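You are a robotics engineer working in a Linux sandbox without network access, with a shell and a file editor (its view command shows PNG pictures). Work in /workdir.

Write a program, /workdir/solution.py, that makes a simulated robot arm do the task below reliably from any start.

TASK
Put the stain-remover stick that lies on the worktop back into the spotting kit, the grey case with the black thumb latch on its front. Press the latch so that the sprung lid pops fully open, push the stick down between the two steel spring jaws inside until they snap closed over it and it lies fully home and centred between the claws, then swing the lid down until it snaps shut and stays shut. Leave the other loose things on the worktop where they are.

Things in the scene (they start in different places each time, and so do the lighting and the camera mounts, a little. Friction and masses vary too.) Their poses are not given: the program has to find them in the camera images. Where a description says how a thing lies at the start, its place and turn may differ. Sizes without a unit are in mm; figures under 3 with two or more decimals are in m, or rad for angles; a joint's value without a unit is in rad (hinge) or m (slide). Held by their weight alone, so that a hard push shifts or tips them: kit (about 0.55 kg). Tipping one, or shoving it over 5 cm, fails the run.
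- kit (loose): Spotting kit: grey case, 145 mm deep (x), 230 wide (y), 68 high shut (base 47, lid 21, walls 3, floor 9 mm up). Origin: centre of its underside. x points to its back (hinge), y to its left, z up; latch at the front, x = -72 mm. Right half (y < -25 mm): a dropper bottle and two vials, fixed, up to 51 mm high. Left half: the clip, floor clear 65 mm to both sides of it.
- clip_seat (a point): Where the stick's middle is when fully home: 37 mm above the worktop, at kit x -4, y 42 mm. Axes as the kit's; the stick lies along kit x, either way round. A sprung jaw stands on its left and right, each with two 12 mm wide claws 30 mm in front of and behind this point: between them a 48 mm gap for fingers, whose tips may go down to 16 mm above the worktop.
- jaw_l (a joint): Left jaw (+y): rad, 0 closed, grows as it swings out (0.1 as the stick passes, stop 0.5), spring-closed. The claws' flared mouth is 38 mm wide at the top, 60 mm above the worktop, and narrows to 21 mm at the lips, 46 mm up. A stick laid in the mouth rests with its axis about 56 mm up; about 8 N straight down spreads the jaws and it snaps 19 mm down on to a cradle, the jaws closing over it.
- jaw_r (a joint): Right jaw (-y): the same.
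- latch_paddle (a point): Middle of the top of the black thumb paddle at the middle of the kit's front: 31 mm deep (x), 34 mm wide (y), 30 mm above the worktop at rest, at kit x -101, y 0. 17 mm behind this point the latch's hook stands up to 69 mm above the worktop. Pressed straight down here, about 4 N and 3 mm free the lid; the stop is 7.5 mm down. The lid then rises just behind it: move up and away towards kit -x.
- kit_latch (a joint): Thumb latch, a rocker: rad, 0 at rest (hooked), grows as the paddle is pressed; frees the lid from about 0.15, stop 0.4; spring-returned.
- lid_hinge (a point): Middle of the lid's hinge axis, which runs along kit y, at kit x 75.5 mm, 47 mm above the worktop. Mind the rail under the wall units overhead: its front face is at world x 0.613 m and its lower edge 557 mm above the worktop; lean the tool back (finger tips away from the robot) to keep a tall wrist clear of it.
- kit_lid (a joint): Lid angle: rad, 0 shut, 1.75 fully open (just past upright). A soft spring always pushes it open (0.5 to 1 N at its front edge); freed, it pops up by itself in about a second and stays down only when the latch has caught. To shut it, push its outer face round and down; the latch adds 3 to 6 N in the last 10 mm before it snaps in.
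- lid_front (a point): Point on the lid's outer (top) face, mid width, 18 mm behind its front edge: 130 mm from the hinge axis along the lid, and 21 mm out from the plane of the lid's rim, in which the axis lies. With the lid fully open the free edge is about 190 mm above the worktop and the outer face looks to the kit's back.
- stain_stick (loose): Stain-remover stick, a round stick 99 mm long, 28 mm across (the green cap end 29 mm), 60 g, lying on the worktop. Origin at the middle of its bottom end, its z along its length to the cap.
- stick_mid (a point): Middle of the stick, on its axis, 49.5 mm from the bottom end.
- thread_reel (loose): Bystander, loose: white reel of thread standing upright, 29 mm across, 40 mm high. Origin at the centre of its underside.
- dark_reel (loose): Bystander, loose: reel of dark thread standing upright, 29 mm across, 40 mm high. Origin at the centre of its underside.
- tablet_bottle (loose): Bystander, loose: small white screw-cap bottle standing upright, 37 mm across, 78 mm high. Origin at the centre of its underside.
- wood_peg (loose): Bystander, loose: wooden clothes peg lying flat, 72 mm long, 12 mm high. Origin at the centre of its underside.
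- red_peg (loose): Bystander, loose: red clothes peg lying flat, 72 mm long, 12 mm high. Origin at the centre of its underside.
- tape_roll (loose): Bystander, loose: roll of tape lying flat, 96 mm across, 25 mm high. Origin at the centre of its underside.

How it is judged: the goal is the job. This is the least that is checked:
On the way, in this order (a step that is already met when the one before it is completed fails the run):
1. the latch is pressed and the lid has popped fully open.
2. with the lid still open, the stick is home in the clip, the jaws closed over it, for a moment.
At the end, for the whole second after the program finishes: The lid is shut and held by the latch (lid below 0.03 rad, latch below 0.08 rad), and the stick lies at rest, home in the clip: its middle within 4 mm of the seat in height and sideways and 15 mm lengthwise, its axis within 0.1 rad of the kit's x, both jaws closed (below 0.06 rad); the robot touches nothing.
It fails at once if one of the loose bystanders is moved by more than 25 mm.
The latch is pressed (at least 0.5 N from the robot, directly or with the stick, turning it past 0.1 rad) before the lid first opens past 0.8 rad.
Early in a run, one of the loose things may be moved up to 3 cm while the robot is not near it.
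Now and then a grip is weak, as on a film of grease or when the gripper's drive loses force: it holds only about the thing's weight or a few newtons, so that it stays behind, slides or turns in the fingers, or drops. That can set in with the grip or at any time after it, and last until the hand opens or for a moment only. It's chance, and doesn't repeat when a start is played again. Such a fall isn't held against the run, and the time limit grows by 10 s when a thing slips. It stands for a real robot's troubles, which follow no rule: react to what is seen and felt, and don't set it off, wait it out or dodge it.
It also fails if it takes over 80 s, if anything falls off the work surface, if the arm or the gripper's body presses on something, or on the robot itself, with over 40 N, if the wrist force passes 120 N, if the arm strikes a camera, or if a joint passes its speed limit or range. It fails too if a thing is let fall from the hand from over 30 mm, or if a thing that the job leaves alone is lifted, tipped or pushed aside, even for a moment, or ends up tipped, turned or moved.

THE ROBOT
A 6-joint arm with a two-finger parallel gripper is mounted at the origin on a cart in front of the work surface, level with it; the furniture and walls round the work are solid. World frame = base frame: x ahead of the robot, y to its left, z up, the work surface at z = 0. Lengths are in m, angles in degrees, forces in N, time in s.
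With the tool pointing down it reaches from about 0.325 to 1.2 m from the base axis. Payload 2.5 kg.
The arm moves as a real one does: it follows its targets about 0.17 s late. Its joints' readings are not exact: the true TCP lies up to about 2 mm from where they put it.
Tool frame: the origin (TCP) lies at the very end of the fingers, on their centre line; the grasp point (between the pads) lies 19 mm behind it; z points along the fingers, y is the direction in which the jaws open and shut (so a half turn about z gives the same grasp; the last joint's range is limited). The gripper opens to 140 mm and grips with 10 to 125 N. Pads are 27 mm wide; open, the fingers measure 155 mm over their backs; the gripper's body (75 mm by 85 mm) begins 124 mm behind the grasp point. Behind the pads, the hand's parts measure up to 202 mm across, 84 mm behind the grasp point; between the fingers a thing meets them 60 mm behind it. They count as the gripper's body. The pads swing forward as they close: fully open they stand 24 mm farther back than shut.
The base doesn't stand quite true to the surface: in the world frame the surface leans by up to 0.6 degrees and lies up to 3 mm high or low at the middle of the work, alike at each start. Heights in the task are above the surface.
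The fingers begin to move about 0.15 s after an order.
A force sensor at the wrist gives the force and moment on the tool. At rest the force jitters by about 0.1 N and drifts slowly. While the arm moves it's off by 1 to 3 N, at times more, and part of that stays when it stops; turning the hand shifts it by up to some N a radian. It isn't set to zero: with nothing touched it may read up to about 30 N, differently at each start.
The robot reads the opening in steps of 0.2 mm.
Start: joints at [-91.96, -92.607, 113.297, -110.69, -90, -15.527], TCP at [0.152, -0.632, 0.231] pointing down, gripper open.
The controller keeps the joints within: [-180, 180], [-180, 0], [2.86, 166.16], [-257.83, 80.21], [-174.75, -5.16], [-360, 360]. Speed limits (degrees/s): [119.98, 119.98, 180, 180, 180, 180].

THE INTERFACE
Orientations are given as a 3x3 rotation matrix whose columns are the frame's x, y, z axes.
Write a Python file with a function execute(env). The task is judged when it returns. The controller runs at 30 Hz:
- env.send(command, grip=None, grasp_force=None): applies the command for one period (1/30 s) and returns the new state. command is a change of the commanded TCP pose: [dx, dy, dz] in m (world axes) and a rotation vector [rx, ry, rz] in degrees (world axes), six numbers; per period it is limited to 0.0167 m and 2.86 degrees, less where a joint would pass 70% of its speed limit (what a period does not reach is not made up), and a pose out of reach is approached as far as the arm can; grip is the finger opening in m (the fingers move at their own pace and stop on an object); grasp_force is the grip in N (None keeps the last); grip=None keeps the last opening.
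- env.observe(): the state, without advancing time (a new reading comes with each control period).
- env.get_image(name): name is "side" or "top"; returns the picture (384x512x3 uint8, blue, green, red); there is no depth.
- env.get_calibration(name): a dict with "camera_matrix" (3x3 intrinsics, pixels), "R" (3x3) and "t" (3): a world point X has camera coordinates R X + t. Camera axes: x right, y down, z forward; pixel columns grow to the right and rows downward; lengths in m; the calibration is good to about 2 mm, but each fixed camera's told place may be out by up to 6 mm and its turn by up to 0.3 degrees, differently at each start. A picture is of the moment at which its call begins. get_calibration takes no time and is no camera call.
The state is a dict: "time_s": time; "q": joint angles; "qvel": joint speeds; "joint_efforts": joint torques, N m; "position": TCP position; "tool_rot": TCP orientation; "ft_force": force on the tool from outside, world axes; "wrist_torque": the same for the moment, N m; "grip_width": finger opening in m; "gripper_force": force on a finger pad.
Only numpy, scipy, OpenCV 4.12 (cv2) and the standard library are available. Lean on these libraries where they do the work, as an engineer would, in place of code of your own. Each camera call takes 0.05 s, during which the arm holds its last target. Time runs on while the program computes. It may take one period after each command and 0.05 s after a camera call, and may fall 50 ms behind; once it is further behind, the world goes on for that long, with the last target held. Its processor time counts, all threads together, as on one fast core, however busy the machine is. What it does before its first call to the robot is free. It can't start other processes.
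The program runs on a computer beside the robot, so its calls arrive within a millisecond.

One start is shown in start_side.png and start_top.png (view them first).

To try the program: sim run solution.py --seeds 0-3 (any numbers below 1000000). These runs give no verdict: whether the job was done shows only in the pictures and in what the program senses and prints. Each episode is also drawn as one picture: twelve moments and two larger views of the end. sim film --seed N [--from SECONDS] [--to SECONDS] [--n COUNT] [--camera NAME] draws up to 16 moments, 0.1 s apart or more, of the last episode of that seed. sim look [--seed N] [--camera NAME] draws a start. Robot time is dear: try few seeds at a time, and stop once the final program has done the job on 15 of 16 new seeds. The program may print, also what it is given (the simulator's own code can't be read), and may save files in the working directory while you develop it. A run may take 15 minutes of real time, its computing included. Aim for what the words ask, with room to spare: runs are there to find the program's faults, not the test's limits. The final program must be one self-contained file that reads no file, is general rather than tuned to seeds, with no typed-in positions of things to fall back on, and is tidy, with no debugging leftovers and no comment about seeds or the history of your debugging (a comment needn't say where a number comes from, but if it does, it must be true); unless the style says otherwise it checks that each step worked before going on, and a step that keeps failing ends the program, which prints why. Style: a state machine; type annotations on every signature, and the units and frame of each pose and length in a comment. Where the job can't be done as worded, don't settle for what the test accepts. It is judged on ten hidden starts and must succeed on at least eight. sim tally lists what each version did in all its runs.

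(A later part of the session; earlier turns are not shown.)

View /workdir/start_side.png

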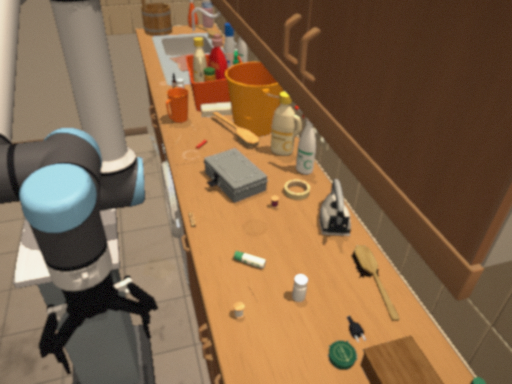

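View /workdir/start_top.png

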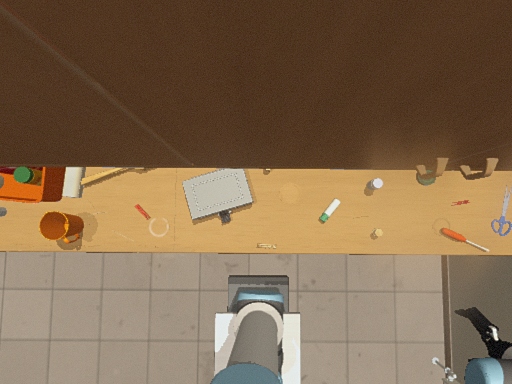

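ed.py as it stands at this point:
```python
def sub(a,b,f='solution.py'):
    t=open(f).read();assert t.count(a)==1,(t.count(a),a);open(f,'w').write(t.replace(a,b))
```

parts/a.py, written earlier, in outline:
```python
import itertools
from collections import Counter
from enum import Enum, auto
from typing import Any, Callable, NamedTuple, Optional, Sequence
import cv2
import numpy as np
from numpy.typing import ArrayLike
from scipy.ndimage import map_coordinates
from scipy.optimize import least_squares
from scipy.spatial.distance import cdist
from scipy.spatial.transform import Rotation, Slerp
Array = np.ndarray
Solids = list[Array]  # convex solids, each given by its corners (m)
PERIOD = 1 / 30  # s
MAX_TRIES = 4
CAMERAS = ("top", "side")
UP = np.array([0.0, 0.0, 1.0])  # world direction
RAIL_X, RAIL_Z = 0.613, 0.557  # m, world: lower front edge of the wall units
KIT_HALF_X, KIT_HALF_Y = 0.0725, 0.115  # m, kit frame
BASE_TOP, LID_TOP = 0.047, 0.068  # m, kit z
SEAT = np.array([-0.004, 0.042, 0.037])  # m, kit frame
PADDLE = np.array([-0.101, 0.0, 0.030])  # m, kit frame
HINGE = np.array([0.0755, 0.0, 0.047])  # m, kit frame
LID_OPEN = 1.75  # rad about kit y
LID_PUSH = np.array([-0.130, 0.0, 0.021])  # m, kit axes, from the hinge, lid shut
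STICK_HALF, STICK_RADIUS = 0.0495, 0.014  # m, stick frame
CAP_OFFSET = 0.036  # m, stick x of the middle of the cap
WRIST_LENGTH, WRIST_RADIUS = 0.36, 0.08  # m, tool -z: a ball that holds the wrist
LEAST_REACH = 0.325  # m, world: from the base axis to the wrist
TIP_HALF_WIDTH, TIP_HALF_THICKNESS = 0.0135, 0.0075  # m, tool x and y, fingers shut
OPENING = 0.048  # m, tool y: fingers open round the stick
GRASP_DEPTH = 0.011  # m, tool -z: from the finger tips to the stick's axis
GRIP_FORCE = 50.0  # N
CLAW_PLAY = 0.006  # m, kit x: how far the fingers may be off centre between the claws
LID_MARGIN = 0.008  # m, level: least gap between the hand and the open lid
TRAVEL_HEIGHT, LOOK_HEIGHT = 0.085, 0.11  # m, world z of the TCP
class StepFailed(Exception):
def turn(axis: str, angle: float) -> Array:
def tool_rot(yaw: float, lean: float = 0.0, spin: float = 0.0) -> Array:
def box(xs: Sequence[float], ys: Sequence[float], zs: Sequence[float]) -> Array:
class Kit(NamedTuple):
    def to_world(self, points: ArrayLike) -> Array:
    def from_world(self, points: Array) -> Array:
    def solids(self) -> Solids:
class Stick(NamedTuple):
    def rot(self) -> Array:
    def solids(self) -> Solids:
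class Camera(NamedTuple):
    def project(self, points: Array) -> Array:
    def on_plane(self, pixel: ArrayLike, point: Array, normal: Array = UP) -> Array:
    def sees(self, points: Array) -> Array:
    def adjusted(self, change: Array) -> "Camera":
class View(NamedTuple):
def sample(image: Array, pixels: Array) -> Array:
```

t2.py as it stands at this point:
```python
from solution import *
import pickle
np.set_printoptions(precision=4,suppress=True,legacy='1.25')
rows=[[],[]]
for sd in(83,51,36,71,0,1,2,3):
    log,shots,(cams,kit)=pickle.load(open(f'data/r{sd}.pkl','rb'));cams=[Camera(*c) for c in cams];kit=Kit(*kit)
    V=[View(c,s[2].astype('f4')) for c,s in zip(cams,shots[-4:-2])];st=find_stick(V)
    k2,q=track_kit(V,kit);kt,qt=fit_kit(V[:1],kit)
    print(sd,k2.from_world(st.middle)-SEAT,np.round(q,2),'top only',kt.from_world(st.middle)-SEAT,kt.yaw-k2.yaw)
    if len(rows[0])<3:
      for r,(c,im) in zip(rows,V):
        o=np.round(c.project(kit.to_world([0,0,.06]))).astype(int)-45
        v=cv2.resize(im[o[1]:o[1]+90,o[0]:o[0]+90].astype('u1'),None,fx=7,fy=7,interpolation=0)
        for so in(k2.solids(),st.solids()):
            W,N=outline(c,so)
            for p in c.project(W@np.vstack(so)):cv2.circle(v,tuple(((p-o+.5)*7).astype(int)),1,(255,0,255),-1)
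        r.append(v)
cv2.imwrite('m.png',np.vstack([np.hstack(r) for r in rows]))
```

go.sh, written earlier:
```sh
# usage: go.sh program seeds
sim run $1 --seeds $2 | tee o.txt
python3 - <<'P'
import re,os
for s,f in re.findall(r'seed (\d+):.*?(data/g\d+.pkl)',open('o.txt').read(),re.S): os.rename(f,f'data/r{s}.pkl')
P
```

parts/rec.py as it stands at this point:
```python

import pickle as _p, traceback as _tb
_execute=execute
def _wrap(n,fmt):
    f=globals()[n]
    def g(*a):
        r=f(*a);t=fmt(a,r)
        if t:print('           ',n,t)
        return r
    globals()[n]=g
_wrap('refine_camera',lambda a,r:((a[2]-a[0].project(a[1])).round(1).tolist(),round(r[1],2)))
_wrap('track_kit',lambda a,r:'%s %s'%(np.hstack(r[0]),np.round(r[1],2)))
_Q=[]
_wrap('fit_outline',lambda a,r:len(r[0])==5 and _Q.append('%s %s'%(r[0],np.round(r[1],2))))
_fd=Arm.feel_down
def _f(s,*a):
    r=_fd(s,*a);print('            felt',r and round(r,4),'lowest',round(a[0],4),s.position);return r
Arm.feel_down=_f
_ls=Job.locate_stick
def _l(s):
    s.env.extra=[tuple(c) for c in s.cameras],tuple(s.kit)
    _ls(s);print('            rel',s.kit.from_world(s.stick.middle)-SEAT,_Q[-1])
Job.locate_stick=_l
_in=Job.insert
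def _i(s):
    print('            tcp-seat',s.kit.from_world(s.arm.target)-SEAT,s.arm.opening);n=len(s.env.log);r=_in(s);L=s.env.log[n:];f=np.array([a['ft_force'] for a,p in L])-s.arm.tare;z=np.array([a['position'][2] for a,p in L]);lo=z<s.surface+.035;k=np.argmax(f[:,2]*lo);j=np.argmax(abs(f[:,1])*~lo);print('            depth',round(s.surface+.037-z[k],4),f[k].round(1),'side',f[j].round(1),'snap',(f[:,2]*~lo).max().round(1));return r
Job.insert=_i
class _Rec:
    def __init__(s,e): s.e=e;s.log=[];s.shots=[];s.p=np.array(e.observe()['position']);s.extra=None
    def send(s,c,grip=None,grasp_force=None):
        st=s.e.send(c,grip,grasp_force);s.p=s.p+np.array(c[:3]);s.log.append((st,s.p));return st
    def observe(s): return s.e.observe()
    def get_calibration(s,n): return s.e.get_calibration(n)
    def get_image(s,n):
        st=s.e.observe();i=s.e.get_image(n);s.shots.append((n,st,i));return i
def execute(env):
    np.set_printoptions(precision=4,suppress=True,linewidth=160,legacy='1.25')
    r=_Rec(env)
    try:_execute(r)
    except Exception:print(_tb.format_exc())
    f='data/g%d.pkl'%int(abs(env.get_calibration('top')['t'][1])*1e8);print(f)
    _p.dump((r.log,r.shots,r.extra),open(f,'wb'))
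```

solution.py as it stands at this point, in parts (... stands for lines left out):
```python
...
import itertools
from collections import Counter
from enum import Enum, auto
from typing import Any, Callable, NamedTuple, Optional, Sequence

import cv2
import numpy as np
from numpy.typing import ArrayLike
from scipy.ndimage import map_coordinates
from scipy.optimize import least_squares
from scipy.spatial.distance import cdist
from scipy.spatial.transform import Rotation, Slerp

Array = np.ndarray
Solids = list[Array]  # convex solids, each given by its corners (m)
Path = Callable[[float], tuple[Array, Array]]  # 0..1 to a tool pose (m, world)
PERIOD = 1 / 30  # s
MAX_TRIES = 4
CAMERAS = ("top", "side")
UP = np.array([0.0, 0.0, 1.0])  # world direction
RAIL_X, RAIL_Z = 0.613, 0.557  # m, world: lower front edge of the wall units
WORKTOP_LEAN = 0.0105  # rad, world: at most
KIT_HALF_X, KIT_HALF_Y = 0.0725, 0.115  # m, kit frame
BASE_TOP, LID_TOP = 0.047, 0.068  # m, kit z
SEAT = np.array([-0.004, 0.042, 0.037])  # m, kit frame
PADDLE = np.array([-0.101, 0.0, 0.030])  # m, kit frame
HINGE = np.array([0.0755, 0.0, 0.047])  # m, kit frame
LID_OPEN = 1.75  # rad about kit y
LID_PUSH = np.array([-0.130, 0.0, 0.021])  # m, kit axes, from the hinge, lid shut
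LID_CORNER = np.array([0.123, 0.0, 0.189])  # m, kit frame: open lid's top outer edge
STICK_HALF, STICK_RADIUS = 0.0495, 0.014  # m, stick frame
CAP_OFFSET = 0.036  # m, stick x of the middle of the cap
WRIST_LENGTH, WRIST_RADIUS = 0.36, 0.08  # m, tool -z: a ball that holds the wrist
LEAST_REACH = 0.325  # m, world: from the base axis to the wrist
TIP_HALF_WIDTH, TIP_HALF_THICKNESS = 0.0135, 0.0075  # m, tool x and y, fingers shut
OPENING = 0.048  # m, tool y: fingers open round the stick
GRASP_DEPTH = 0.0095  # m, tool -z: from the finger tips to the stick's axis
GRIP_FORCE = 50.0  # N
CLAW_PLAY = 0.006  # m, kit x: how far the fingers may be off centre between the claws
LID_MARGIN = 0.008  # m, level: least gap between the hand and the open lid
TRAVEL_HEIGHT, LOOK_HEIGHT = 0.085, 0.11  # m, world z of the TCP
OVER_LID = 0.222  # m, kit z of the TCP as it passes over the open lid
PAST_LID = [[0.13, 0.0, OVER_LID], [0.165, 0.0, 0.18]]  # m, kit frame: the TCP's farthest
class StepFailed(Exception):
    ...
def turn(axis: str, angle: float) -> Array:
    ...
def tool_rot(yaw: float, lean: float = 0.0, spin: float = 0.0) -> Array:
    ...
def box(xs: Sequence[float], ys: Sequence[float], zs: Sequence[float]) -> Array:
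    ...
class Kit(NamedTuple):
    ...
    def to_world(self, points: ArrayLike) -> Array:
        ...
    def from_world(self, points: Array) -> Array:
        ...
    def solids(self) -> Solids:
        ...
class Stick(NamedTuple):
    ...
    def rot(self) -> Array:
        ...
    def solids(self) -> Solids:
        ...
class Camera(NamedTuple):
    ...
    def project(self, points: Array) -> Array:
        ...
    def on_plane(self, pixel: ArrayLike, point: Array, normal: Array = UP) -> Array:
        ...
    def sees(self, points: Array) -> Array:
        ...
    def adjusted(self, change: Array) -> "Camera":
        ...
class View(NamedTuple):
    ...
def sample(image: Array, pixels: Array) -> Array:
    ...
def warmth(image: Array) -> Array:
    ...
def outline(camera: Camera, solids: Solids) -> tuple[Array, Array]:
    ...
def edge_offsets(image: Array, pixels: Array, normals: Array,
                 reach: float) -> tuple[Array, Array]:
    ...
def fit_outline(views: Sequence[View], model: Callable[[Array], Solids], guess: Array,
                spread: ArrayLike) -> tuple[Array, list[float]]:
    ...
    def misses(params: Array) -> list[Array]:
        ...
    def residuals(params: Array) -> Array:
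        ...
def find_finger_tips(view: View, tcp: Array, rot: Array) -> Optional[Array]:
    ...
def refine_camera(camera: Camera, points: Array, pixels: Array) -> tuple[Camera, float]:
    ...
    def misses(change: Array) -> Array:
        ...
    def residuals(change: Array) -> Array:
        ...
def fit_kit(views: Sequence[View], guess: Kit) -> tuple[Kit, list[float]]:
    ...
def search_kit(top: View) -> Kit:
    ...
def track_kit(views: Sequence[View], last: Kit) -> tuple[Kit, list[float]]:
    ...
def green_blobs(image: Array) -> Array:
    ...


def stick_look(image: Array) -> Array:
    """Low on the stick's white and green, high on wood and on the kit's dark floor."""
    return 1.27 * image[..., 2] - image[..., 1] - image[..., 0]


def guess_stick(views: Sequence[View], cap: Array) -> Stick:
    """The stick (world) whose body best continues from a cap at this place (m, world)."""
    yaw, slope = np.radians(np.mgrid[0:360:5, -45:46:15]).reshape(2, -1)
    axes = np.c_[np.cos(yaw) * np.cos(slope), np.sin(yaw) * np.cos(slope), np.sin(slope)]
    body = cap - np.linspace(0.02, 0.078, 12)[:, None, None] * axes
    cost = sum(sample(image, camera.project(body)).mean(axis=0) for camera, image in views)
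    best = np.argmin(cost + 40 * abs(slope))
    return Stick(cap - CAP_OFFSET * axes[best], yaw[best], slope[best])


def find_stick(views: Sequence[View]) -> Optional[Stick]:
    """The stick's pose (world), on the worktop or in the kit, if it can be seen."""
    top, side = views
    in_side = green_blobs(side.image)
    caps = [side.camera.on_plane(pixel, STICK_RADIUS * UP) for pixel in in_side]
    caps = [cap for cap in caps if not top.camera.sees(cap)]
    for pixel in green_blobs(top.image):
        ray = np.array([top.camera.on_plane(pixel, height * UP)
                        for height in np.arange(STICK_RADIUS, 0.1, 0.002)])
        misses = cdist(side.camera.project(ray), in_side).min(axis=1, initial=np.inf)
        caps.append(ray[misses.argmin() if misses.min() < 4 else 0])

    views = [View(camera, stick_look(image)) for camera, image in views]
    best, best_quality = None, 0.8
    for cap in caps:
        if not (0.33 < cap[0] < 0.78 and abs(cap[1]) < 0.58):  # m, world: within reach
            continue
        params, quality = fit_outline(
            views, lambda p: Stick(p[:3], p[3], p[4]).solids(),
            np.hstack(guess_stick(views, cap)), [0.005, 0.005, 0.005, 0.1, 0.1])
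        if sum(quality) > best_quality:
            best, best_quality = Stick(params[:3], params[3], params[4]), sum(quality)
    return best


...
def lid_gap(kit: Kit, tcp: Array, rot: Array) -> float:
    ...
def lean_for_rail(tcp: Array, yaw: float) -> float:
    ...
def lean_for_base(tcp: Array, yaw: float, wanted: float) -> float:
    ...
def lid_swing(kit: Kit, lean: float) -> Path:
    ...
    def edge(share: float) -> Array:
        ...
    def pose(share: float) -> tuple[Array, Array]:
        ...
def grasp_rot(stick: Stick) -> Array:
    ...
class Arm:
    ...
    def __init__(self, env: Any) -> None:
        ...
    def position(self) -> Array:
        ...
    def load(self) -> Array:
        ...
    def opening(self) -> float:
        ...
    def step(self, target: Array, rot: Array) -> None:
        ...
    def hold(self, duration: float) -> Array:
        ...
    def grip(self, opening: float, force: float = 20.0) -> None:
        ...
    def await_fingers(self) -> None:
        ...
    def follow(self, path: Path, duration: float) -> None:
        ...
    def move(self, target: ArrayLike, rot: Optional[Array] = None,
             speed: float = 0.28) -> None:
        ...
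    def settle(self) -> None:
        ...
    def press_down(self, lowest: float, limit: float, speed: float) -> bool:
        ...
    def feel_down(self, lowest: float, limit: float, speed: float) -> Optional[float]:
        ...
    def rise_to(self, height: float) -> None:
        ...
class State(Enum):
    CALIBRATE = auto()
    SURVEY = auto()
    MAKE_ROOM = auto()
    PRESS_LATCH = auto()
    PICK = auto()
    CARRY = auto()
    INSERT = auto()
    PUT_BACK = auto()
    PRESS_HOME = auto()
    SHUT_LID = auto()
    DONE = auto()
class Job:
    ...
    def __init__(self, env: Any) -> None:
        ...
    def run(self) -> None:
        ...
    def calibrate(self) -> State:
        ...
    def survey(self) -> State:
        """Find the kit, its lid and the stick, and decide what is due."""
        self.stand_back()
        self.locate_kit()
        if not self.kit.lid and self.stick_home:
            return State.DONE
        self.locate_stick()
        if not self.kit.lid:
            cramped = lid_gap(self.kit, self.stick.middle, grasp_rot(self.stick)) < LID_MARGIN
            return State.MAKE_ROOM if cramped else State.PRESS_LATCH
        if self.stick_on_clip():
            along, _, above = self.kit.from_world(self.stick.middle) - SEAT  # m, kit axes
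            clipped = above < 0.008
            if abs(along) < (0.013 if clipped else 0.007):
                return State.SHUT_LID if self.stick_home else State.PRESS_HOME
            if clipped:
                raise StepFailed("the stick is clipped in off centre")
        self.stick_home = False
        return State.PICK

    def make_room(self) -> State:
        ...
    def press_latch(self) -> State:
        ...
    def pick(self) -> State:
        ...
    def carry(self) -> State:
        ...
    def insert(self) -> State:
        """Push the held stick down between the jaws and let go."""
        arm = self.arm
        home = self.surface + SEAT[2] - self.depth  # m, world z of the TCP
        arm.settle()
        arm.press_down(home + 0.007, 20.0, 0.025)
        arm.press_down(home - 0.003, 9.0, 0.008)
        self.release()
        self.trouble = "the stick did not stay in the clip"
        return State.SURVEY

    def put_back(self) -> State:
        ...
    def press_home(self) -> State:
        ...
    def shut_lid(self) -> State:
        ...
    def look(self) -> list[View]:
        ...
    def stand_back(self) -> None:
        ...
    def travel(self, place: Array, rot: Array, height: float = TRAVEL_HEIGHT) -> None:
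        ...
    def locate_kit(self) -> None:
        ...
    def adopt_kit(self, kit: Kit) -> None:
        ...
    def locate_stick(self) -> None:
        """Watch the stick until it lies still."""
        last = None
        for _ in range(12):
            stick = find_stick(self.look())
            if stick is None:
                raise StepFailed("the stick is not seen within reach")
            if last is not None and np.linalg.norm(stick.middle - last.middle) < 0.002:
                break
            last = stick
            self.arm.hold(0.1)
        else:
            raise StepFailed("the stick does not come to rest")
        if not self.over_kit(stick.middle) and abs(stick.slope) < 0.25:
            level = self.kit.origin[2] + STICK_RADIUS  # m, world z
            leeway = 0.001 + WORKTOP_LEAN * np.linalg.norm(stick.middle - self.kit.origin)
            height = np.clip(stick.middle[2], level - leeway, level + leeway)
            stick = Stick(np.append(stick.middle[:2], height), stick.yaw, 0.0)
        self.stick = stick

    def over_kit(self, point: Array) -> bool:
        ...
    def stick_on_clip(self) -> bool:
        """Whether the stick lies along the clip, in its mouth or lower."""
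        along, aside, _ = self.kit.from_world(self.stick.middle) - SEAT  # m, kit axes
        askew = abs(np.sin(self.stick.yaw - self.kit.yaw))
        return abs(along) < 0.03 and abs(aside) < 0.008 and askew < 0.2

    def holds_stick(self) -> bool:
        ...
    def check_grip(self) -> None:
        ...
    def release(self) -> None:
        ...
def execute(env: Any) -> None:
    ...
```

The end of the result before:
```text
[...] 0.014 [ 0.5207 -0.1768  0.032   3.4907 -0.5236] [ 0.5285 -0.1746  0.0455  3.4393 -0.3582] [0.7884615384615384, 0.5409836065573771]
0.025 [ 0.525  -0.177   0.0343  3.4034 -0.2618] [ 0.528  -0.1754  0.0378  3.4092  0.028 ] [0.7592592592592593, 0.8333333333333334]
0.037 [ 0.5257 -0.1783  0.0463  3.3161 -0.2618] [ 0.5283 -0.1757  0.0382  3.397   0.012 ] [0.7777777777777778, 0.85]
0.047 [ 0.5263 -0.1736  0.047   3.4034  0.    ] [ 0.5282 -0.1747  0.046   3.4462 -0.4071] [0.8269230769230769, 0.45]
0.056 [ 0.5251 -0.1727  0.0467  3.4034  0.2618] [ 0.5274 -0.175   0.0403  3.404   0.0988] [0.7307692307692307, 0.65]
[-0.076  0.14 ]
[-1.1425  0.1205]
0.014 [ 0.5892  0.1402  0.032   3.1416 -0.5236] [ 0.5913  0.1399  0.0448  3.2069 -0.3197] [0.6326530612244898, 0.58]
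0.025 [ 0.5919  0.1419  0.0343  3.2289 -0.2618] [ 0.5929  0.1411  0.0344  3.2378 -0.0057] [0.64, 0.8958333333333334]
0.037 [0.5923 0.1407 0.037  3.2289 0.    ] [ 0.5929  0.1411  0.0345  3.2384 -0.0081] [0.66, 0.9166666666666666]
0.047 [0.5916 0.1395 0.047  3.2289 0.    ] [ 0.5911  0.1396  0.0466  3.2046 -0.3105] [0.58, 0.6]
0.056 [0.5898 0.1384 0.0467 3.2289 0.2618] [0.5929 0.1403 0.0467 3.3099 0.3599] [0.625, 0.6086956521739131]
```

```bash
cd /workdir; python3 - <<'E'
from ed import sub
t=open('solution.py').read()
a=t.index('def guess_stick(');b=t.index('def find_stick(')
t=t[:a]+'''def guess_stick(views: Sequence[View], cap: Array, slope: float) -> Stick:
    """The stick (world) with this slope (rad) whose body best continues from a cap at
    this place (m, world)."""
    yaws = np.radians(np.arange(0, 360, 4))
    axes = Rotation.from_euler("z", yaws[:, None]).apply([np.cos(slope), 0, np.sin(slope)])
    body = cap - np.linspace(0.02, 0.078, 12)[:, None, None] * axes  # m, world
    cost = sum(sample(image, camera.project(body)).mean(axis=0) for camera, image in views)
    best = np.argmin(uniform_filter1d(cost, 5, mode="wrap"))
    return Stick(cap - CAP_OFFSET * axes[best], yaws[best], slope)


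'''+t[b:]
open('solution.py','w').write(t)
sub('import map_coordinates','import map_coordinates, uniform_filter1d')
sub('''    for cap in caps:
        if not (0.33 < cap[0] < 0.78 and abs(cap[1]) < 0.58):  # m, world: within reach
            continue
''','''    for cap, slope in itertools.product(caps, (0.0, -0.3, 0.3, -0.6, 0.6)):
''')
sub('''else 0])

    views''','''else 0])
    caps = [c for c in caps if 0.33 < c[0] < 0.78 and abs(c[1]) < 0.58]  # m, world: in reach

    views''')
sub('guess_stick(views, cap))','guess_stick(views, cap, slope))')
sub('abs(aside) < 0.008 and askew < 0.2','abs(aside) < 0.014 and askew < 0.25')
sub('clipped = above < 0.008','clipped = above < 0.012')
sub('(0.013 if clipped else 0.007)','(0.012 if clipped else 0.007)')
sub('height = np.clip(stick.middle[2], level - leeway, level + leeway)','height = level + np.clip((stick.middle[2] - level) / 2, -leeway, leeway)')
sub('    def lid_x','', 'ed.py') if 0 else None
E
python3 t2.py | cut -c1-50
cat > parts/inj.py <<'E'

MODE='@'
_st=Arm.step;_run=Job.run;_S={'n':0}
def _r(s):_S['j']=s;_run(s)
Job.run=_r
def _step(a,t,r):
    j=_S['j']
    if j.picked_at is not None and j.kit.lid and _S['n']==0:
        k=j.kit.from_world(a.position)
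        if (MODE=='mouth' and j.over_kit(a.position) and k[2]<.049) or (MODE=='carry' and np.linalg.norm((a.position-j.picked_at[0])[:2])>.012) or (MODE=='kit' and abs(k[1]-.042)<.035):
            a.env.send(np.zeros(6),.036);_S['n']=1;print('            INJECT',k)
    elif _S['n']:
        _S['n']+=1
        if _S['n']==9 and MODE!='mouth':a.env.send(np.zeros(6),0.)
    _st(a,t,r)
Arm.step=_step
if MODE=='mouth':
    _lg=lid_gap
    def lid_gap(k,*a):
        if not k.lid and 'r' not in _S:_S['r']=1;return 0.
        return _lg(k,*a)
E
for m in mouth:48 carry:4 kit:6; do cat solution.py parts/rec.py parts/inj.py | sed "s/MODE='@'/MODE='${m%:*}'/" > dev_inject.py; sh go.sh dev_inject.py ${m#*:} | grep -v refine; done
```

```text
83 [ 0.0004  0.006  -0.0014] [0.76 0.87] top only 
51 [-0.0003  0.0039  0.0001] [0.91 0.9 ] top only 
36 [-0.      0.0024  0.0009] [0.96 0.88] top only 
71 [ 0.0019  0.0018 -0.0013] [0.95 0.96] top only 
0 [0.0005 0.0032 0.0003] [0.86 0.91] top only [ 0.
1 [-0.0016 -0.001  -0.0016] [0.93 0.94] top only [
2 [-0.0008  0.0029 -0.0003] [0.92 0.96] top only [
3 [-0.0017 -0.0006  0.0003] [0.92 0.8 ] top only [
seed 48: ran (55.83 s, 0.53 s of it while the program computed)
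  peaks (forces smoothed over 0.04 s; joint_speed as a share of its limit): {'wrist_N': 29.17, 'joint_speed': 0.53}
  printed:
      0.0 s  CALIBRATE
      6.7 s  SURVEY
                kit [0.5666 0.1279 0.0002 0.1219 0.    ] [[0.98, 0.92], [0.63, 0.38]]
                rel [ 0.0205 -0.2386 -0.0231] [ 0.6069 -0.0653  0.0139  3.615   0.0196] [1.   0.92]
      8.6 s  MAKE_ROOM
     14.2 s  PUT_BACK
     18.5 s  SURVEY
                kit [0.5666 0.1279 0.0004 0.122  0.    ] [[0.98, 0.92], [0.65, 0.4]]
                rel [ 0.0244 -0.2394 -0.0231] [ 0.6107 -0.0656  0.0141  3.2622 -0.0054] [0.98 0.89]
     21.8 s  PRESS_LATCH
                felt 0.0313 lowest 0.0224 [0.4664 0.1156 0.0305]
     26.9 s  SURVEY
                kit [ 0.5663  0.1293 -0.002   0.1147  1.75  ] [[0.81, 0.49], [0.96, 0.92]]
                rel [ 0.0259 -0.2407 -0.0231] [ 0.6107 -0.0656  0.0124  3.2618 -0.0017] [0.98 0.89]
     29.4 s  PICK
     33.9 s  CARRY
     35.9 s  INSERT
                tcp-seat [-0.0007  0.      0.0195] 0.024961
                INJECT [-0.0047  0.042   0.0489]
                depth 0.0116 [-0.2 -0.1  0.8] side [-1.9  2.7  8.4] snap 8.4
     39.0 s  SURVEY
                kit [ 0.5662  0.1293 -0.0018  0.116   1.75  ] [[0.8, 0.49], [0.94, 0.92]]
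                rel [-0.0009  0.0012  0.0184] [0.5577 0.1727 0.0447 3.3215 0.3951] [0.93 0.37]
     41.3 s  PRESS_HOME
                felt 0.0504 lowest 0.0457 [0.5578 0.1705 0.0502]
     45.2 s  SHUT_LID
     52.9 s  SURVEY
                kit [ 0.568   0.1279 -0.0014  0.1182  0.    ] [[0.97, 0.93], [0.63, 0.4]]
    Done: the stick is home and the lid is latched.
    data/g62792075.pkl
seed 48 drawn, picture: /workdir/pics/film_25_48.png
1 run
seed 4: ran (51.99 s, 0.49 s of it while the program computed)
  peaks (forces smoothed over 0.04 s; joint_speed as a share of its limit): {'wrist_N': 27.03, 'joint_speed': 0.53}
  printed:
      0.0 s  CALIBRATE
      6.7 s  SURVEY
                kit [ 0.5604  0.105   0.0006 -0.2686  0.    ] [[0.95, 0.96], [0.57, 0.37]]
                rel [ 0.1184 -0.2967 -0.0228] [ 0.6031 -0.1709  0.0148  2.825  -0.0086] [0.98 1.  ]
      8.6 s  PRESS_LATCH
                felt 0.031 lowest 0.0226 [0.4631 0.1318 0.0302]
     13.6 s  SURVEY
                kit [ 0.5601  0.1062 -0.0029 -0.2728  1.75  ] [[0.78, 0.51], [0.92, 0.93]]
                rel [ 0.12   -0.2973 -0.023 ] [ 0.603  -0.1709  0.0125  2.8257 -0.002 ] [1. 1.]
     16.6 s  PICK
     21.3 s  CARRY
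                INJECT [ 0.1008 -0.2515  0.0865]
             CARRY failed: the stick has slipped from the fingers
     23.8 s  SURVEY
                kit [ 0.5601  0.1061 -0.0028 -0.2726  1.75  ] [[0.79, 0.51], [0.92, 0.92]]
                rel [ 0.0687 -0.2623 -0.0232] [ 0.5629 -0.1235  0.0119  2.8232 -0.007 ] [0.98 1.  ]
     25.6 s  PICK
     30.2 s  CARRY
     32.8 s  INSERT
                tcp-seat [0.0022 0.     0.0195] 0.024961
                depth 0.0104 [-8.4  2.2 24.3] side [0.5 4.4 6.8] snap 10.3
     35.8 s  SURVEY
                kit [ 0.5601  0.1039 -0.0013 -0.277   1.75  ] [[0.79, 0.52], [0.89, 0.95]]
                rel [ 0.0009  0.0033 -0.0009] [0.5696 0.1483 0.0345 2.8566 0.0016] [0.91 0.94]
     38.2 s  PRESS_HOME
                felt 0.0506 lowest 0.0454 [0.5684 0.1455 0.0504]
     41.4 s  SHUT_LID
     49.1 s  SURVEY
                kit [ 0.5623  0.1029 -0.0018 -0.2791  0.    ] [[0.95, 0.93], [0.57, 0.37]]
    Done: the stick is home and the lid is latched.
    data/g62625446.pkl
seed 4 drawn, picture: /workdir/pics/film_26_4.png
1 run
seed 6: ran (38.6 s, 0.43 s of it while the program computed)
  peaks (forces smoothed over 0.04 s; joint_speed as a share of its limit): {'wrist_N': 28.75, 'joint_speed': 0.53}
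  printed:
      0.0 s  CALIBRATE
      6.7 s  SURVEY
                kit [ 0.486   0.228  -0.0026 -0.0786  0.    ] [[0.97, 0.9], [0.4, 0.36]]
                rel [ 0.0555 -0.3368 -0.0223] [ 0.5141 -0.0699  0.0129  2.968  -0.0123] [1. 1.]
      8.6 s  PRESS_LATCH
                felt 0.0301 lowest 0.0194 [0.3853 0.236  0.0294]
     13.1 s  SURVEY
                kit [ 0.4851  0.2289 -0.0037 -0.0833  1.75  ] [[0.74, 0.53], [0.94, 0.91]]
                rel [ 0.0579 -0.3374 -0.0223] [ 0.514  -0.07    0.0129  2.969  -0.0117] [1. 1.]
     15.7 s  PICK
     20.4 s  CARRY
                INJECT [-0.005   0.0133  0.0877]
             CARRY failed: the stick has slipped from the fingers
     22.7 s  SURVEY
                kit [ 0.485   0.2287 -0.0035 -0.0831  1.75  ] [[0.74, 0.51], [0.95, 0.89]]
                rel [-0.0008  0.0001  0.0208] [ 0.4837  0.2711  0.0554  3.0436 -0.0279] [0.91 0.87]
     24.4 s  PRESS_HOME
                felt 0.0496 lowest 0.0445 [0.4852 0.2711 0.0494]
     28.2 s  SHUT_LID
     35.9 s  SURVEY
                kit [ 0.4876  0.2281 -0.0025 -0.085   0.    ] [[0.96, 0.9], [0.42, 0.36]]
    Done: the stick is home and the lid is latched.
    data/g60014300.pkl
seed 6 drawn, picture: /workdir/pics/film_27_6.png
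1 run
```

```bash
cd /workdir; python3 -c "
from ed import sub
sub('home + 0.007, 20.0','home + 0.009, 20.0')
sub('-SEAT,_Q[-1])','-SEAT,np.hstack(s.stick))','parts/rec.py')"
cat solution.py parts/rec.py parts/inj.py | sed "s/MODE='@'/MODE='kit'/; s/<.035):/<.135):/" > dev_inject.py; sh go.sh dev_inject.py 8 | grep -v refine; cp $(grep -o '/workdir/pics/.*png' o.txt) m.png; sed -n '/^class Arm/,$p' solution.py
```

View /workdir/m.png

```text
seed 8: ran (49.58 s, 0.74 s of it while the program computed)
  peaks (forces smoothed over 0.04 s; joint_speed as a share of its limit): {'wrist_N': 25.99, 'joint_speed': 0.53}
  printed:
      0.0 s  CALIBRATE
      6.7 s  SURVEY
                kit [ 0.5399  0.2727 -0.0031  0.1836  0.    ] [[0.97, 0.96], [0.48, 0.41]]
                rel [-0.0876 -0.4435 -0.0217] [ 0.5232 -0.1388  0.0122  3.2754  0.    ]
      8.7 s  PRESS_LATCH
                felt 0.0307 lowest 0.0189 [0.4406 0.2543 0.0299]
     13.2 s  SURVEY
                kit [ 0.5396  0.273  -0.0022  0.1806  1.75  ] [[0.76, 0.54], [0.96, 0.93]]
                rel [-0.0862 -0.4442 -0.0217] [ 0.5232 -0.1388  0.0134  3.273   0.    ]
     15.7 s  PICK
     20.7 s  CARRY
                INJECT [-0.0267 -0.0816  0.087 ]
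             CARRY failed: the stick has slipped from the fingers
     22.9 s  SURVEY
                kit [ 0.5396  0.2731 -0.0023  0.1804  1.75  ] [[0.78, 0.51], [0.97, 0.92]]
                rel [-0.0098 -0.0412 -0.0111] [0.5258 0.2714 0.024  3.3571 0.0158]
     24.7 s  PICK
     29.3 s  CARRY
     30.8 s  INSERT
                tcp-seat [-0.0006  0.      0.0195] 0.024732
                depth 0.0065 [-9.2 -2.9 26.4] side [ 0.3 -2.6  4.4] snap 10.6
     33.4 s  SURVEY
                kit [ 0.5396  0.2731 -0.002   0.173   1.75  ] [[0.76, 0.54], [0.97, 0.93]]
                rel [-0.0005  0.001   0.0037] [0.5278 0.3147 0.0388 3.3707 0.0542]
     35.7 s  PRESS_HOME
                felt 0.0498 lowest 0.0451 [0.529  0.314  0.0497]
     39.1 s  SHUT_LID
     46.8 s  SURVEY
                kit [ 0.5412  0.2731 -0.0017  0.1704  0.    ] [[0.98, 0.96], [0.49, 0.41]]
    Done: the stick is home and the lid is latched.
    data/g61489619.pkl
seed 8 drawn, picture: /workdir/pics/film_28_8.png
1 run
class Arm:
    """Smooth, force-watched moves of the TCP. Poses are in the world frame, in m."""

    def __init__(self, env: Any) -> None:
        self.env = env
        self.state = env.observe()
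        self.target = self.position  # m, world: the commanded TCP
        self.target_rot = np.array(self.state["tool_rot"])
        self.tare = np.array(self.state["ft_force"])  # N, world

    @property
    def position(self) -> Array:
        """Measured TCP (m, world)."""
        return np.array(self.state["position"])

    @property
    def load(self) -> Array:
        """Force on the tool (N, world), less the sensor's offset."""
        return self.state["ft_force"] - self.tare

    @property
    def opening(self) -> float:
        """Gap between the pads (m, tool y)."""
        return float(self.state["grip_width"])

    def step(self, target: Array, rot: Array) -> None:
        """Command a pose (m, world) for one period."""
        spin = Rotation.from_matrix(rot @ self.target_rot.T).as_rotvec(degrees=True)
        self.state = self.env.send(np.r_[target - self.target, spin])
        self.target, self.target_rot = target, rot

    def hold(self, duration: float) -> Array:
        """Keep the target for a time (s); returns the mean load (N, world)."""
        forces = []
        for _ in range(round(duration / PERIOD)):
            self.step(self.target, self.target_rot)
            forces.append(self.load)
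        return np.mean(forces, axis=0)

    def grip(self, opening: float, force: float = 20.0) -> None:
        """Order a finger opening (m, tool y) and a grip (N), without waiting."""
        self.state = self.env.send(np.zeros(6), opening, force)

    def await_fingers(self) -> None:
        """Wait until the fingers have stopped."""
        self.hold(0.2)
        for _ in range(20):
            before = self.opening
            self.hold(0.13)
            if abs(self.opening - before) < 0.0003:
                return

    def follow(self, path: Path, duration: float) -> None:
        """Run along path(0 to 1), a pose (m, world); back off if something is hit."""
        count = int(np.ceil(duration / PERIOD))
        limit, trail = np.linalg.norm(self.load) + 25.0, []  # N
        for share in np.arange(1, count + 1) / count:
            trail.append((self.target, self.target_rot))
            self.step(*path(share * share * (3 - 2 * share)))
            if np.linalg.norm(self.load) > limit:
                self.hold(0.1)
                for pose in trail[:-12:-1]:
                    self.step(*pose)
                raise StepFailed("the hand ran into something")

    def move(self, target: ArrayLike, rot: Optional[Array] = None,
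             speed: float = 0.28) -> None:
        """Move straight to a pose (m, world) at a mean speed (m/s)."""
        start, start_rot = self.target, self.target_rot
        shift = np.asarray(target) - start
        spin = Rotation.from_matrix((start_rot if rot is None else rot) @ start_rot.T)
        distance, angle = np.linalg.norm(shift), spin.magnitude()
        duration = max(distance / speed, 2 * distance ** 0.5, angle / 0.9, 0.8 * angle ** 0.5)
        self.follow(lambda s: (start + s * shift, (spin ** s).as_matrix() @ start_rot),
                    max(duration, PERIOD))

    def settle(self) -> None:
        """Come to rest in free space, make up any motion that the controller left out
        and zero the force sensor."""
        self.hold(0.3)
        for _ in range(10):
            if np.abs(self.state["qvel"]).max() < 0.5:  # degrees/s
                break
            self.hold(PERIOD)
        target, rot, actual = self.target, self.target_rot, np.array(self.state["tool_rot"])
        if (np.linalg.norm(self.position - target) > 0.0015
                or Rotation.from_matrix(actual @ rot.T).magnitude() > 0.01):
            self.target, self.target_rot = self.position, actual
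            self.move(target, rot)
            self.hold(0.4)
        self.tare = self.tare + self.hold(0.1)

    def press_down(self, lowest: float, limit: float, speed: float) -> bool:
        """Lower the TCP at speed (m/s) to lowest (m, world z). Stops early, and returns
        True, once the upward load reaches limit (N)."""
        while self.load[2] < limit:
            if self.target[2] <= lowest + 1e-6:
                return False
            drop = min(speed * PERIOD, self.target[2] - lowest)
            self.step(self.target - drop * UP, self.target_rot)
        return True

    def feel_down(self, lowest: float, limit: float, speed: float) -> Optional[float]:
        """Like press_down, but returns the height (m, world z) at which a lasting
        force began, or None if none did."""
        while self.press_down(lowest, limit, speed):
            contact = float(self.position[2])
            if self.hold(0.1)[2] > 0.8 * limit:
                return contact
        return None

    def rise_to(self, height: float) -> None:
        """Lift the TCP straight up to height (m, world z), unless it is higher."""
        if self.target[2] < height:
            self.move([*self.target[:2], height])


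# ---------------------------------------------------------------- the job


class State(Enum):
    CALIBRATE = auto()
    SURVEY = auto()
    MAKE_ROOM = auto()
    PRESS_LATCH = auto()
    PICK = auto()
    CARRY = auto()
    INSERT = auto()
    PUT_BACK = auto()
    PRESS_HOME = auto()
    SHUT_LID = auto()
    DONE = auto()


class Job:
    """The state machine: one method for each state, which returns the next state.
    SURVEY looks at what the last step achieved and chooses the step that is due."""

    def __init__(self, env: Any) -> None:
        self.env = env
        self.arm = Arm(env)
        self.cameras = [Camera(c["camera_matrix"], c["R"], -c["R"].T @ c["t"])
                        for c in map(env.get_calibration, CAMERAS)]
        self.kit: Optional[Kit] = None
        self.stick: Optional[Stick] = None
        self.surface: Optional[float] = None  # m, world z of the worktop at the kit, as felt
        self.picked_at: Optional[tuple[Array, Array]] = None  # m, world; None: hand empty
        self.depth = GRASP_DEPTH  # m, tool -z: where the held stick's axis is
        self.stick_home = False
        self.trouble = ""  # what it means if the last step has to be repeated

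    def run(self) -> None:
        handlers = {
            State.CALIBRATE: self.calibrate, State.SURVEY: self.survey,
            State.MAKE_ROOM: self.make_room, State.PRESS_LATCH: self.press_latch,
            State.PICK: self.pick, State.CARRY: self.carry, State.INSERT: self.insert,
            State.PUT_BACK: self.put_back, State.PRESS_HOME: self.press_home,
            State.SHUT_LID: self.shut_lid}
        tries: Counter[State] = Counter()
        state = State.CALIBRATE
        while state is not State.DONE:
            if tries[state] == MAX_TRIES:
                print(f"Giving up: {state.name} failed {MAX_TRIES} times: {self.trouble}")
                return
            tries[state] += 1
            if state is not State.SURVEY:
                tries[State.SURVEY] = 0
            print(f"{self.arm.state['time_s']:5.1f} s  {state.name}")
            try:
                state = handlers[state]()
            except StepFailed as failure:
                self.trouble = str(failure)
                print(f"         {state.name} failed: {failure}")
                if state is not State.CALIBRATE:
                    state = State.SURVEY if self.picked_at is None else State.PUT_BACK
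        print("Done: the stick is home and the lid is latched.")

    # ------------------------------------------------------------ states

    def calibrate(self) -> State:
        """Show the finger tips to both cameras and correct the cameras' poses."""
        arm = self.arm
        arm.grip(0.0)
        sightings: list[list[tuple[Array, Array]]] = [[] for _ in CAMERAS]
        for y, yaw in ((-0.30, 0.2), (-0.13, -0.2), (0.04, 0.2), (0.21, -0.2)):  # m, rad, world
            slanted = turn("z", yaw) @ turn("x", -0.7) @ tool_rot(-np.pi / 2)
            arm.move([0.5, y, 0.14], slanted)
            arm.settle()
            for view, seen in zip(self.look(), sightings):
                pixel = find_finger_tips(view, arm.position, slanted)
                if pixel is not None:
                    seen.append((arm.position, pixel))
        if min(map(len, sightings)) < 2:
            raise StepFailed("the finger tips were not seen")
        refined = [refine_camera(camera, *map(np.array, zip(*seen)))
                   for camera, seen in zip(self.cameras, sightings)]
        if max(miss for _, miss in refined) > 1.0:
            raise StepFailed("the sightings of the finger tips disagree")
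        self.cameras = [camera for camera, _ in refined]
        return State.SURVEY

    def survey(self) -> State:
        """Find the kit, its lid and the stick, and decide what is due."""
        self.stand_back()
        self.locate_kit()
        if not self.kit.lid and self.stick_home:
            return State.DONE
        self.locate_stick()
        if not self.kit.lid:
            cramped = lid_gap(self.kit, self.stick.middle, grasp_rot(self.stick)) < LID_MARGIN
            return State.MAKE_ROOM if cramped else State.PRESS_LATCH
        if self.stick_on_clip():
            along, _, above = self.kit.from_world(self.stick.middle) - SEAT  # m, kit axes
            clipped = above < 0.012
            if abs(along) < (0.012 if clipped else 0.007):
                return State.SHUT_LID if self.stick_home else State.PRESS_HOME
            if clipped:
                raise StepFailed("the stick is clipped in off centre")
        self.stick_home = False
        return State.PICK

    def make_room(self) -> State:
        """Move a stick that the open lid would put out of the hand's reach."""
        y = self.kit.from_world(self.stick.middle)[1]  # m, kit frame
        place = self.kit.to_world([0.02, np.copysign(max(abs(y), 0.18), y), 0.0])
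        self.pick()
        place[2] = self.picked_at[0][2]
        self.picked_at = (place, tool_rot(self.kit.yaw))
        self.trouble = "the stick still lies too near the lid"
        return State.PUT_BACK

    def press_latch(self) -> State:
        """Press the paddle with the shut fingers, leaning away from the hook."""
        arm, kit = self.arm, self.kit
        paddle = kit.to_world(PADDLE)
        lean = lean_for_base(paddle, kit.yaw, 0.35)
        arm.grip(0.0)
        self.travel(paddle, tool_rot(kit.yaw, lean, -np.pi / 2))
        arm.move(paddle + 0.011 * UP)
        arm.settle()
        contact = arm.feel_down(paddle[2] - 0.008, 1.1, 0.008)
        if contact is None:
            raise StepFailed("the paddle was not felt")
        arm.press_down(contact - 0.006, 6.0, 0.008)
        arm.hold(0.3)
        arm.move(kit.to_world(PADDLE + [-0.02, 0.0, 0.06]))

        self.surface = contact - TIP_HALF_THICKNESS * np.sin(lean) - PADDLE[2]
        rise = (self.surface - kit.origin[2]) * UP
        self.cameras = [c._replace(centre=c.centre + rise) for c in self.cameras]
        self.kit = kit._replace(origin=kit.origin + rise)
        self.trouble = "the lid did not pop open"
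        return State.SURVEY

    def pick(self) -> State:
        """Grasp the stick about its middle and lift it."""
        arm, kit = self.arm, self.kit
        point = kit.from_world(self.stick.middle)  # m, kit frame
        if self.stick_on_clip():
            point[0] = np.clip(point[0], SEAT[0] - CLAW_PLAY, SEAT[0] + CLAW_PLAY)
        rot = grasp_rot(self.stick)
        grasp = kit.to_world(point) + GRASP_DEPTH * rot[:, 2]  # m, world
        in_kit = self.over_kit(grasp)
        arm.grip(0.040 if in_kit else OPENING)
        self.travel(grasp, rot)
        arm.move([*grasp[:2], max(grasp[2] + 0.03, LID_TOP if in_kit else 0.0)])
        arm.settle()
        if arm.press_down(grasp[2], 4.0, 0.03):
            arm.rise_to(arm.position[2] + 0.003)  # the pads swing forward as they close
        self.depth = GRASP_DEPTH - (arm.target[2] - grasp[2])
        if self.depth < 0.001:
            raise StepFailed("the fingers cannot get down beside the stick")

        arm.hold(0.1)
        arm.grip(0.0, GRIP_FORCE)
        arm.await_fingers()
        if not self.holds_stick():
            self.release()
            raise StepFailed("the fingers did not close on the stick")
        self.picked_at = (arm.target, rot)
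        arm.rise_to(TRAVEL_HEIGHT)
        self.check_grip()
        return State.CARRY

    def carry(self) -> State:
        """Bring the stick over the clip and see how it sits in the fingers."""
        arm = self.arm
        tracked, quality = track_kit(self.look(), self.kit)
        moved = np.linalg.norm((tracked.origin - self.kit.origin)[:2]) > 0.004
        if moved and min(quality) > 0.5:
            self.adopt_kit(tracked)
        kit = self.kit
        self.travel(kit.to_world(SEAT), tool_rot(kit.yaw))
        arm.settle()
        self.check_grip()

        camera, image = self.look()[1]
        held = arm.position + self.depth * UP  # m, world: where the middle should be
        for pixel in green_blobs(image):
            cap = camera.on_plane(pixel, held, arm.target_rot[:, 1])
            along, _, above = kit.from_world(cap) - kit.from_world(held)  # m, kit axes
            slid = along - np.copysign(CAP_OFFSET, along)
            if abs(slid) < 0.012 and abs(above) < 0.012:
                offset = [np.clip(slid, -CLAW_PLAY, CLAW_PLAY), 0.0, 0.0]
                arm.move(kit.to_world(SEAT - offset) + (0.029 - self.depth) * UP)
                return State.INSERT
        raise StepFailed("the stick has slid or turned in the fingers")

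    def insert(self) -> State:
        """Push the held stick down between the jaws and let go."""
        arm = self.arm
        home = self.surface + SEAT[2] - self.depth  # m, world z of the TCP
        arm.settle()
        arm.press_down(home + 0.009, 20.0, 0.025)
        arm.press_down(home - 0.003, 9.0, 0.008)
        self.release()
        self.trouble = "the stick did not stay in the clip"
        return State.SURVEY

    def put_back(self) -> State:
        """Lay the held stick down, to be picked up afresh."""
        arm = self.arm
        place, rot = self.picked_at
        self.travel(place, rot)
        arm.settle()
        if not arm.press_down(place[2] + 0.008, 4.0, 0.04):
            arm.press_down(place[2] - 0.003, 3.0, 0.012)
        arm.rise_to(arm.position[2])
        self.release()
        return State.SURVEY

    def press_home(self) -> State:
        """Press on the stick with the shut fingers: its height tells if it is home."""
        arm, kit = self.arm, self.kit
        top = kit.to_world(SEAT) + STICK_RADIUS * UP  # m, world
        arm.grip(0.0, GRIP_FORCE)
        self.travel(top, tool_rot(kit.yaw))
        arm.move([*top[:2], max(self.stick.middle[2] + STICK_RADIUS, top[2]) + 0.008])
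        arm.settle()
        arm.press_down(top[2] + 0.003, 20.0, 0.02)
        contact = arm.feel_down(top[2] - 0.004, 10.0, 0.008)
        if contact is None or contact > top[2] + 0.0025:
            raise StepFailed("the stick was not felt at the height of the seat")
        arm.rise_to(TRAVEL_HEIGHT)
        self.stick_home = True
        return State.SHUT_LID

    def shut_lid(self) -> State:
        """Reach over the lid, draw it round its hinge and press it into the latch."""
        arm, kit = self.arm, self.kit
        lean = max(0.2, *(lean_for_rail(tcp, kit.yaw) for tcp in kit.to_world(PAST_LID)))
        swing = lid_swing(kit, lean)
        entry, rot = swing(0.0)
        before = kit.to_world([0.03, 0.0, OVER_LID])  # m, world
        over = entry + rot[:, 2] * (before[2] - entry[2]) / rot[2, 2]  # m, world
        arm.grip(0.0, GRIP_FORCE)
        arm.move(before, tool_rot(kit.yaw, lean_for_base(before, kit.yaw, lean)))
        arm.move(over, rot)
        try:
            arm.move(entry, speed=0.1)
            arm.follow(swing, 3.2)
            arm.settle()
            arm.press_down(self.surface + LID_TOP - 0.0015, 13.0, 0.012)
            arm.hold(0.2)
        finally:
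            arm.move(arm.target - 0.045 * arm.target_rot[:, 2])
        self.trouble = "the latch did not hold the lid"
        return State.SURVEY

    # ------------------------------------------------------------ helpers

    def look(self) -> list[View]:
        return [View(camera, self.env.get_image(name).astype(np.float32))
                for name, camera in zip(CAMERAS, self.cameras)]

    def stand_back(self) -> None:
        """Withdraw to the front of the worktop, out of both cameras' way."""
        arm = self.arm
        y = arm.target[1]  # m, world
        x = np.sqrt(max(0.36 ** 2 - y ** 2, 0.32 ** 2))  # m, world
        yaw = -np.pi / 2 if self.surface is None else 0.0  # as the next step will want it
        self.travel(np.array([x, y]), tool_rot(yaw), LOOK_HEIGHT)
        arm.settle()

    def travel(self, place: Array, rot: Array, height: float = TRAVEL_HEIGHT) -> None:
        """Go to height above a place (m, world), round the open lid if it is in the way."""
        arm, kit = self.arm, self.kit
        goal = np.array([place[0], place[1], height])
        arm.rise_to(TRAVEL_HEIGHT)
        if kit is not None and kit.lid:
            shares = np.linspace(0, 1, 20)
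            rots = Slerp([0, 1], Rotation.from_matrix([arm.target_rot, rot]))(shares)
            gaps = [lid_gap(kit, arm.target + s * (goal - arm.target), r)
                    for s, r in zip(shares, rots.as_matrix())]
            start, end = kit.from_world(np.array([arm.target, goal]))  # m, kit frame
            rear, rear_rot = (start, arm.target_rot) if start[0] > end[0] else (end, rot)
            if min(gaps) < LID_MARGIN and abs(rear[1]) > KIT_HALF_Y:
                corner = kit.to_world([-0.02, np.copysign(0.22, rear[1]), 0.0])
                arm.move([*corner[:2], TRAVEL_HEIGHT], rear_rot)
        arm.move(goal, rot)

    def locate_kit(self) -> None:
        """Fit the kit with its lid shut and fully open, and keep the better."""
        views = self.look()
        last = search_kit(views[0]) if self.kit is None else self.kit
        fits = [track_kit(views, last._replace(lid=lid)) for lid in (0.0, LID_OPEN)]
        kit, quality = max(fits, key=lambda fit: sum(fit[1]))
        if min(quality) < 0.5:
            raise StepFailed("the kit is seen neither shut nor fully open")
        self.adopt_kit(kit)

    def adopt_kit(self, kit: Kit) -> None:
        """Take a seen pose of the kit (world), but its felt height once there is one."""
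        height = kit.origin[2] if self.surface is None else self.surface
        self.kit = kit._replace(origin=np.append(kit.origin[:2], height))

    def locate_stick(self) -> None:
        """Watch the stick until it lies still."""
        last = None
        for _ in range(12):
            stick = find_stick(self.look())
            if stick is None:
                raise StepFailed("the stick is not seen within reach")
            if last is not None and np.linalg.norm(stick.middle - last.middle) < 0.002:
                break
            last = stick
            self.arm.hold(0.1)
        else:
            raise StepFailed("the stick does not come to rest")
        if not self.over_kit(stick.middle) and abs(stick.slope) < 0.25:
            level = self.kit.origin[2] + STICK_RADIUS  # m, world z
            leeway = 0.001 + WORKTOP_LEAN * np.linalg.norm(stick.middle - self.kit.origin)
            height = level + np.clip((stick.middle[2] - level) / 2, -leeway, leeway)
            stick = Stick(np.append(stick.middle[:2], height), stick.yaw, 0.0)
        self.stick = stick

    def over_kit(self, point: Array) -> bool:
        """Whether a point (m, world) is within the kit's walls."""
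        x, y, _ = self.kit.from_world(point)
        return abs(x) < KIT_HALF_X and abs(y) < KIT_HALF_Y

    def stick_on_clip(self) -> bool:
        """Whether the stick lies along the clip, in its mouth or lower."""
        along, aside, _ = self.kit.from_world(self.stick.middle) - SEAT  # m, kit axes
        askew = abs(np.sin(self.stick.yaw - self.kit.yaw))
        return abs(along) < 0.03 and abs(aside) < 0.014 and askew < 0.25

    def holds_stick(self) -> bool:
        """Whether the fingers stand as far apart as when their soft pads grip the stick."""
        return 0.019 < self.arm.opening < 0.033

    def check_grip(self) -> None:
        """Fail if the fingers' opening shows that the stick has gone."""
        if not self.holds_stick():
            if self.arm.opening < 2 * STICK_RADIUS:
                self.picked_at = None
            raise StepFailed("the stick has slipped from the fingers")

    def release(self) -> None:
        self.arm.grip(OPENING)
        self.arm.await_fingers()
        self.picked_at = None


def execute(env: Any) -> None:
    Job(env).run()
```

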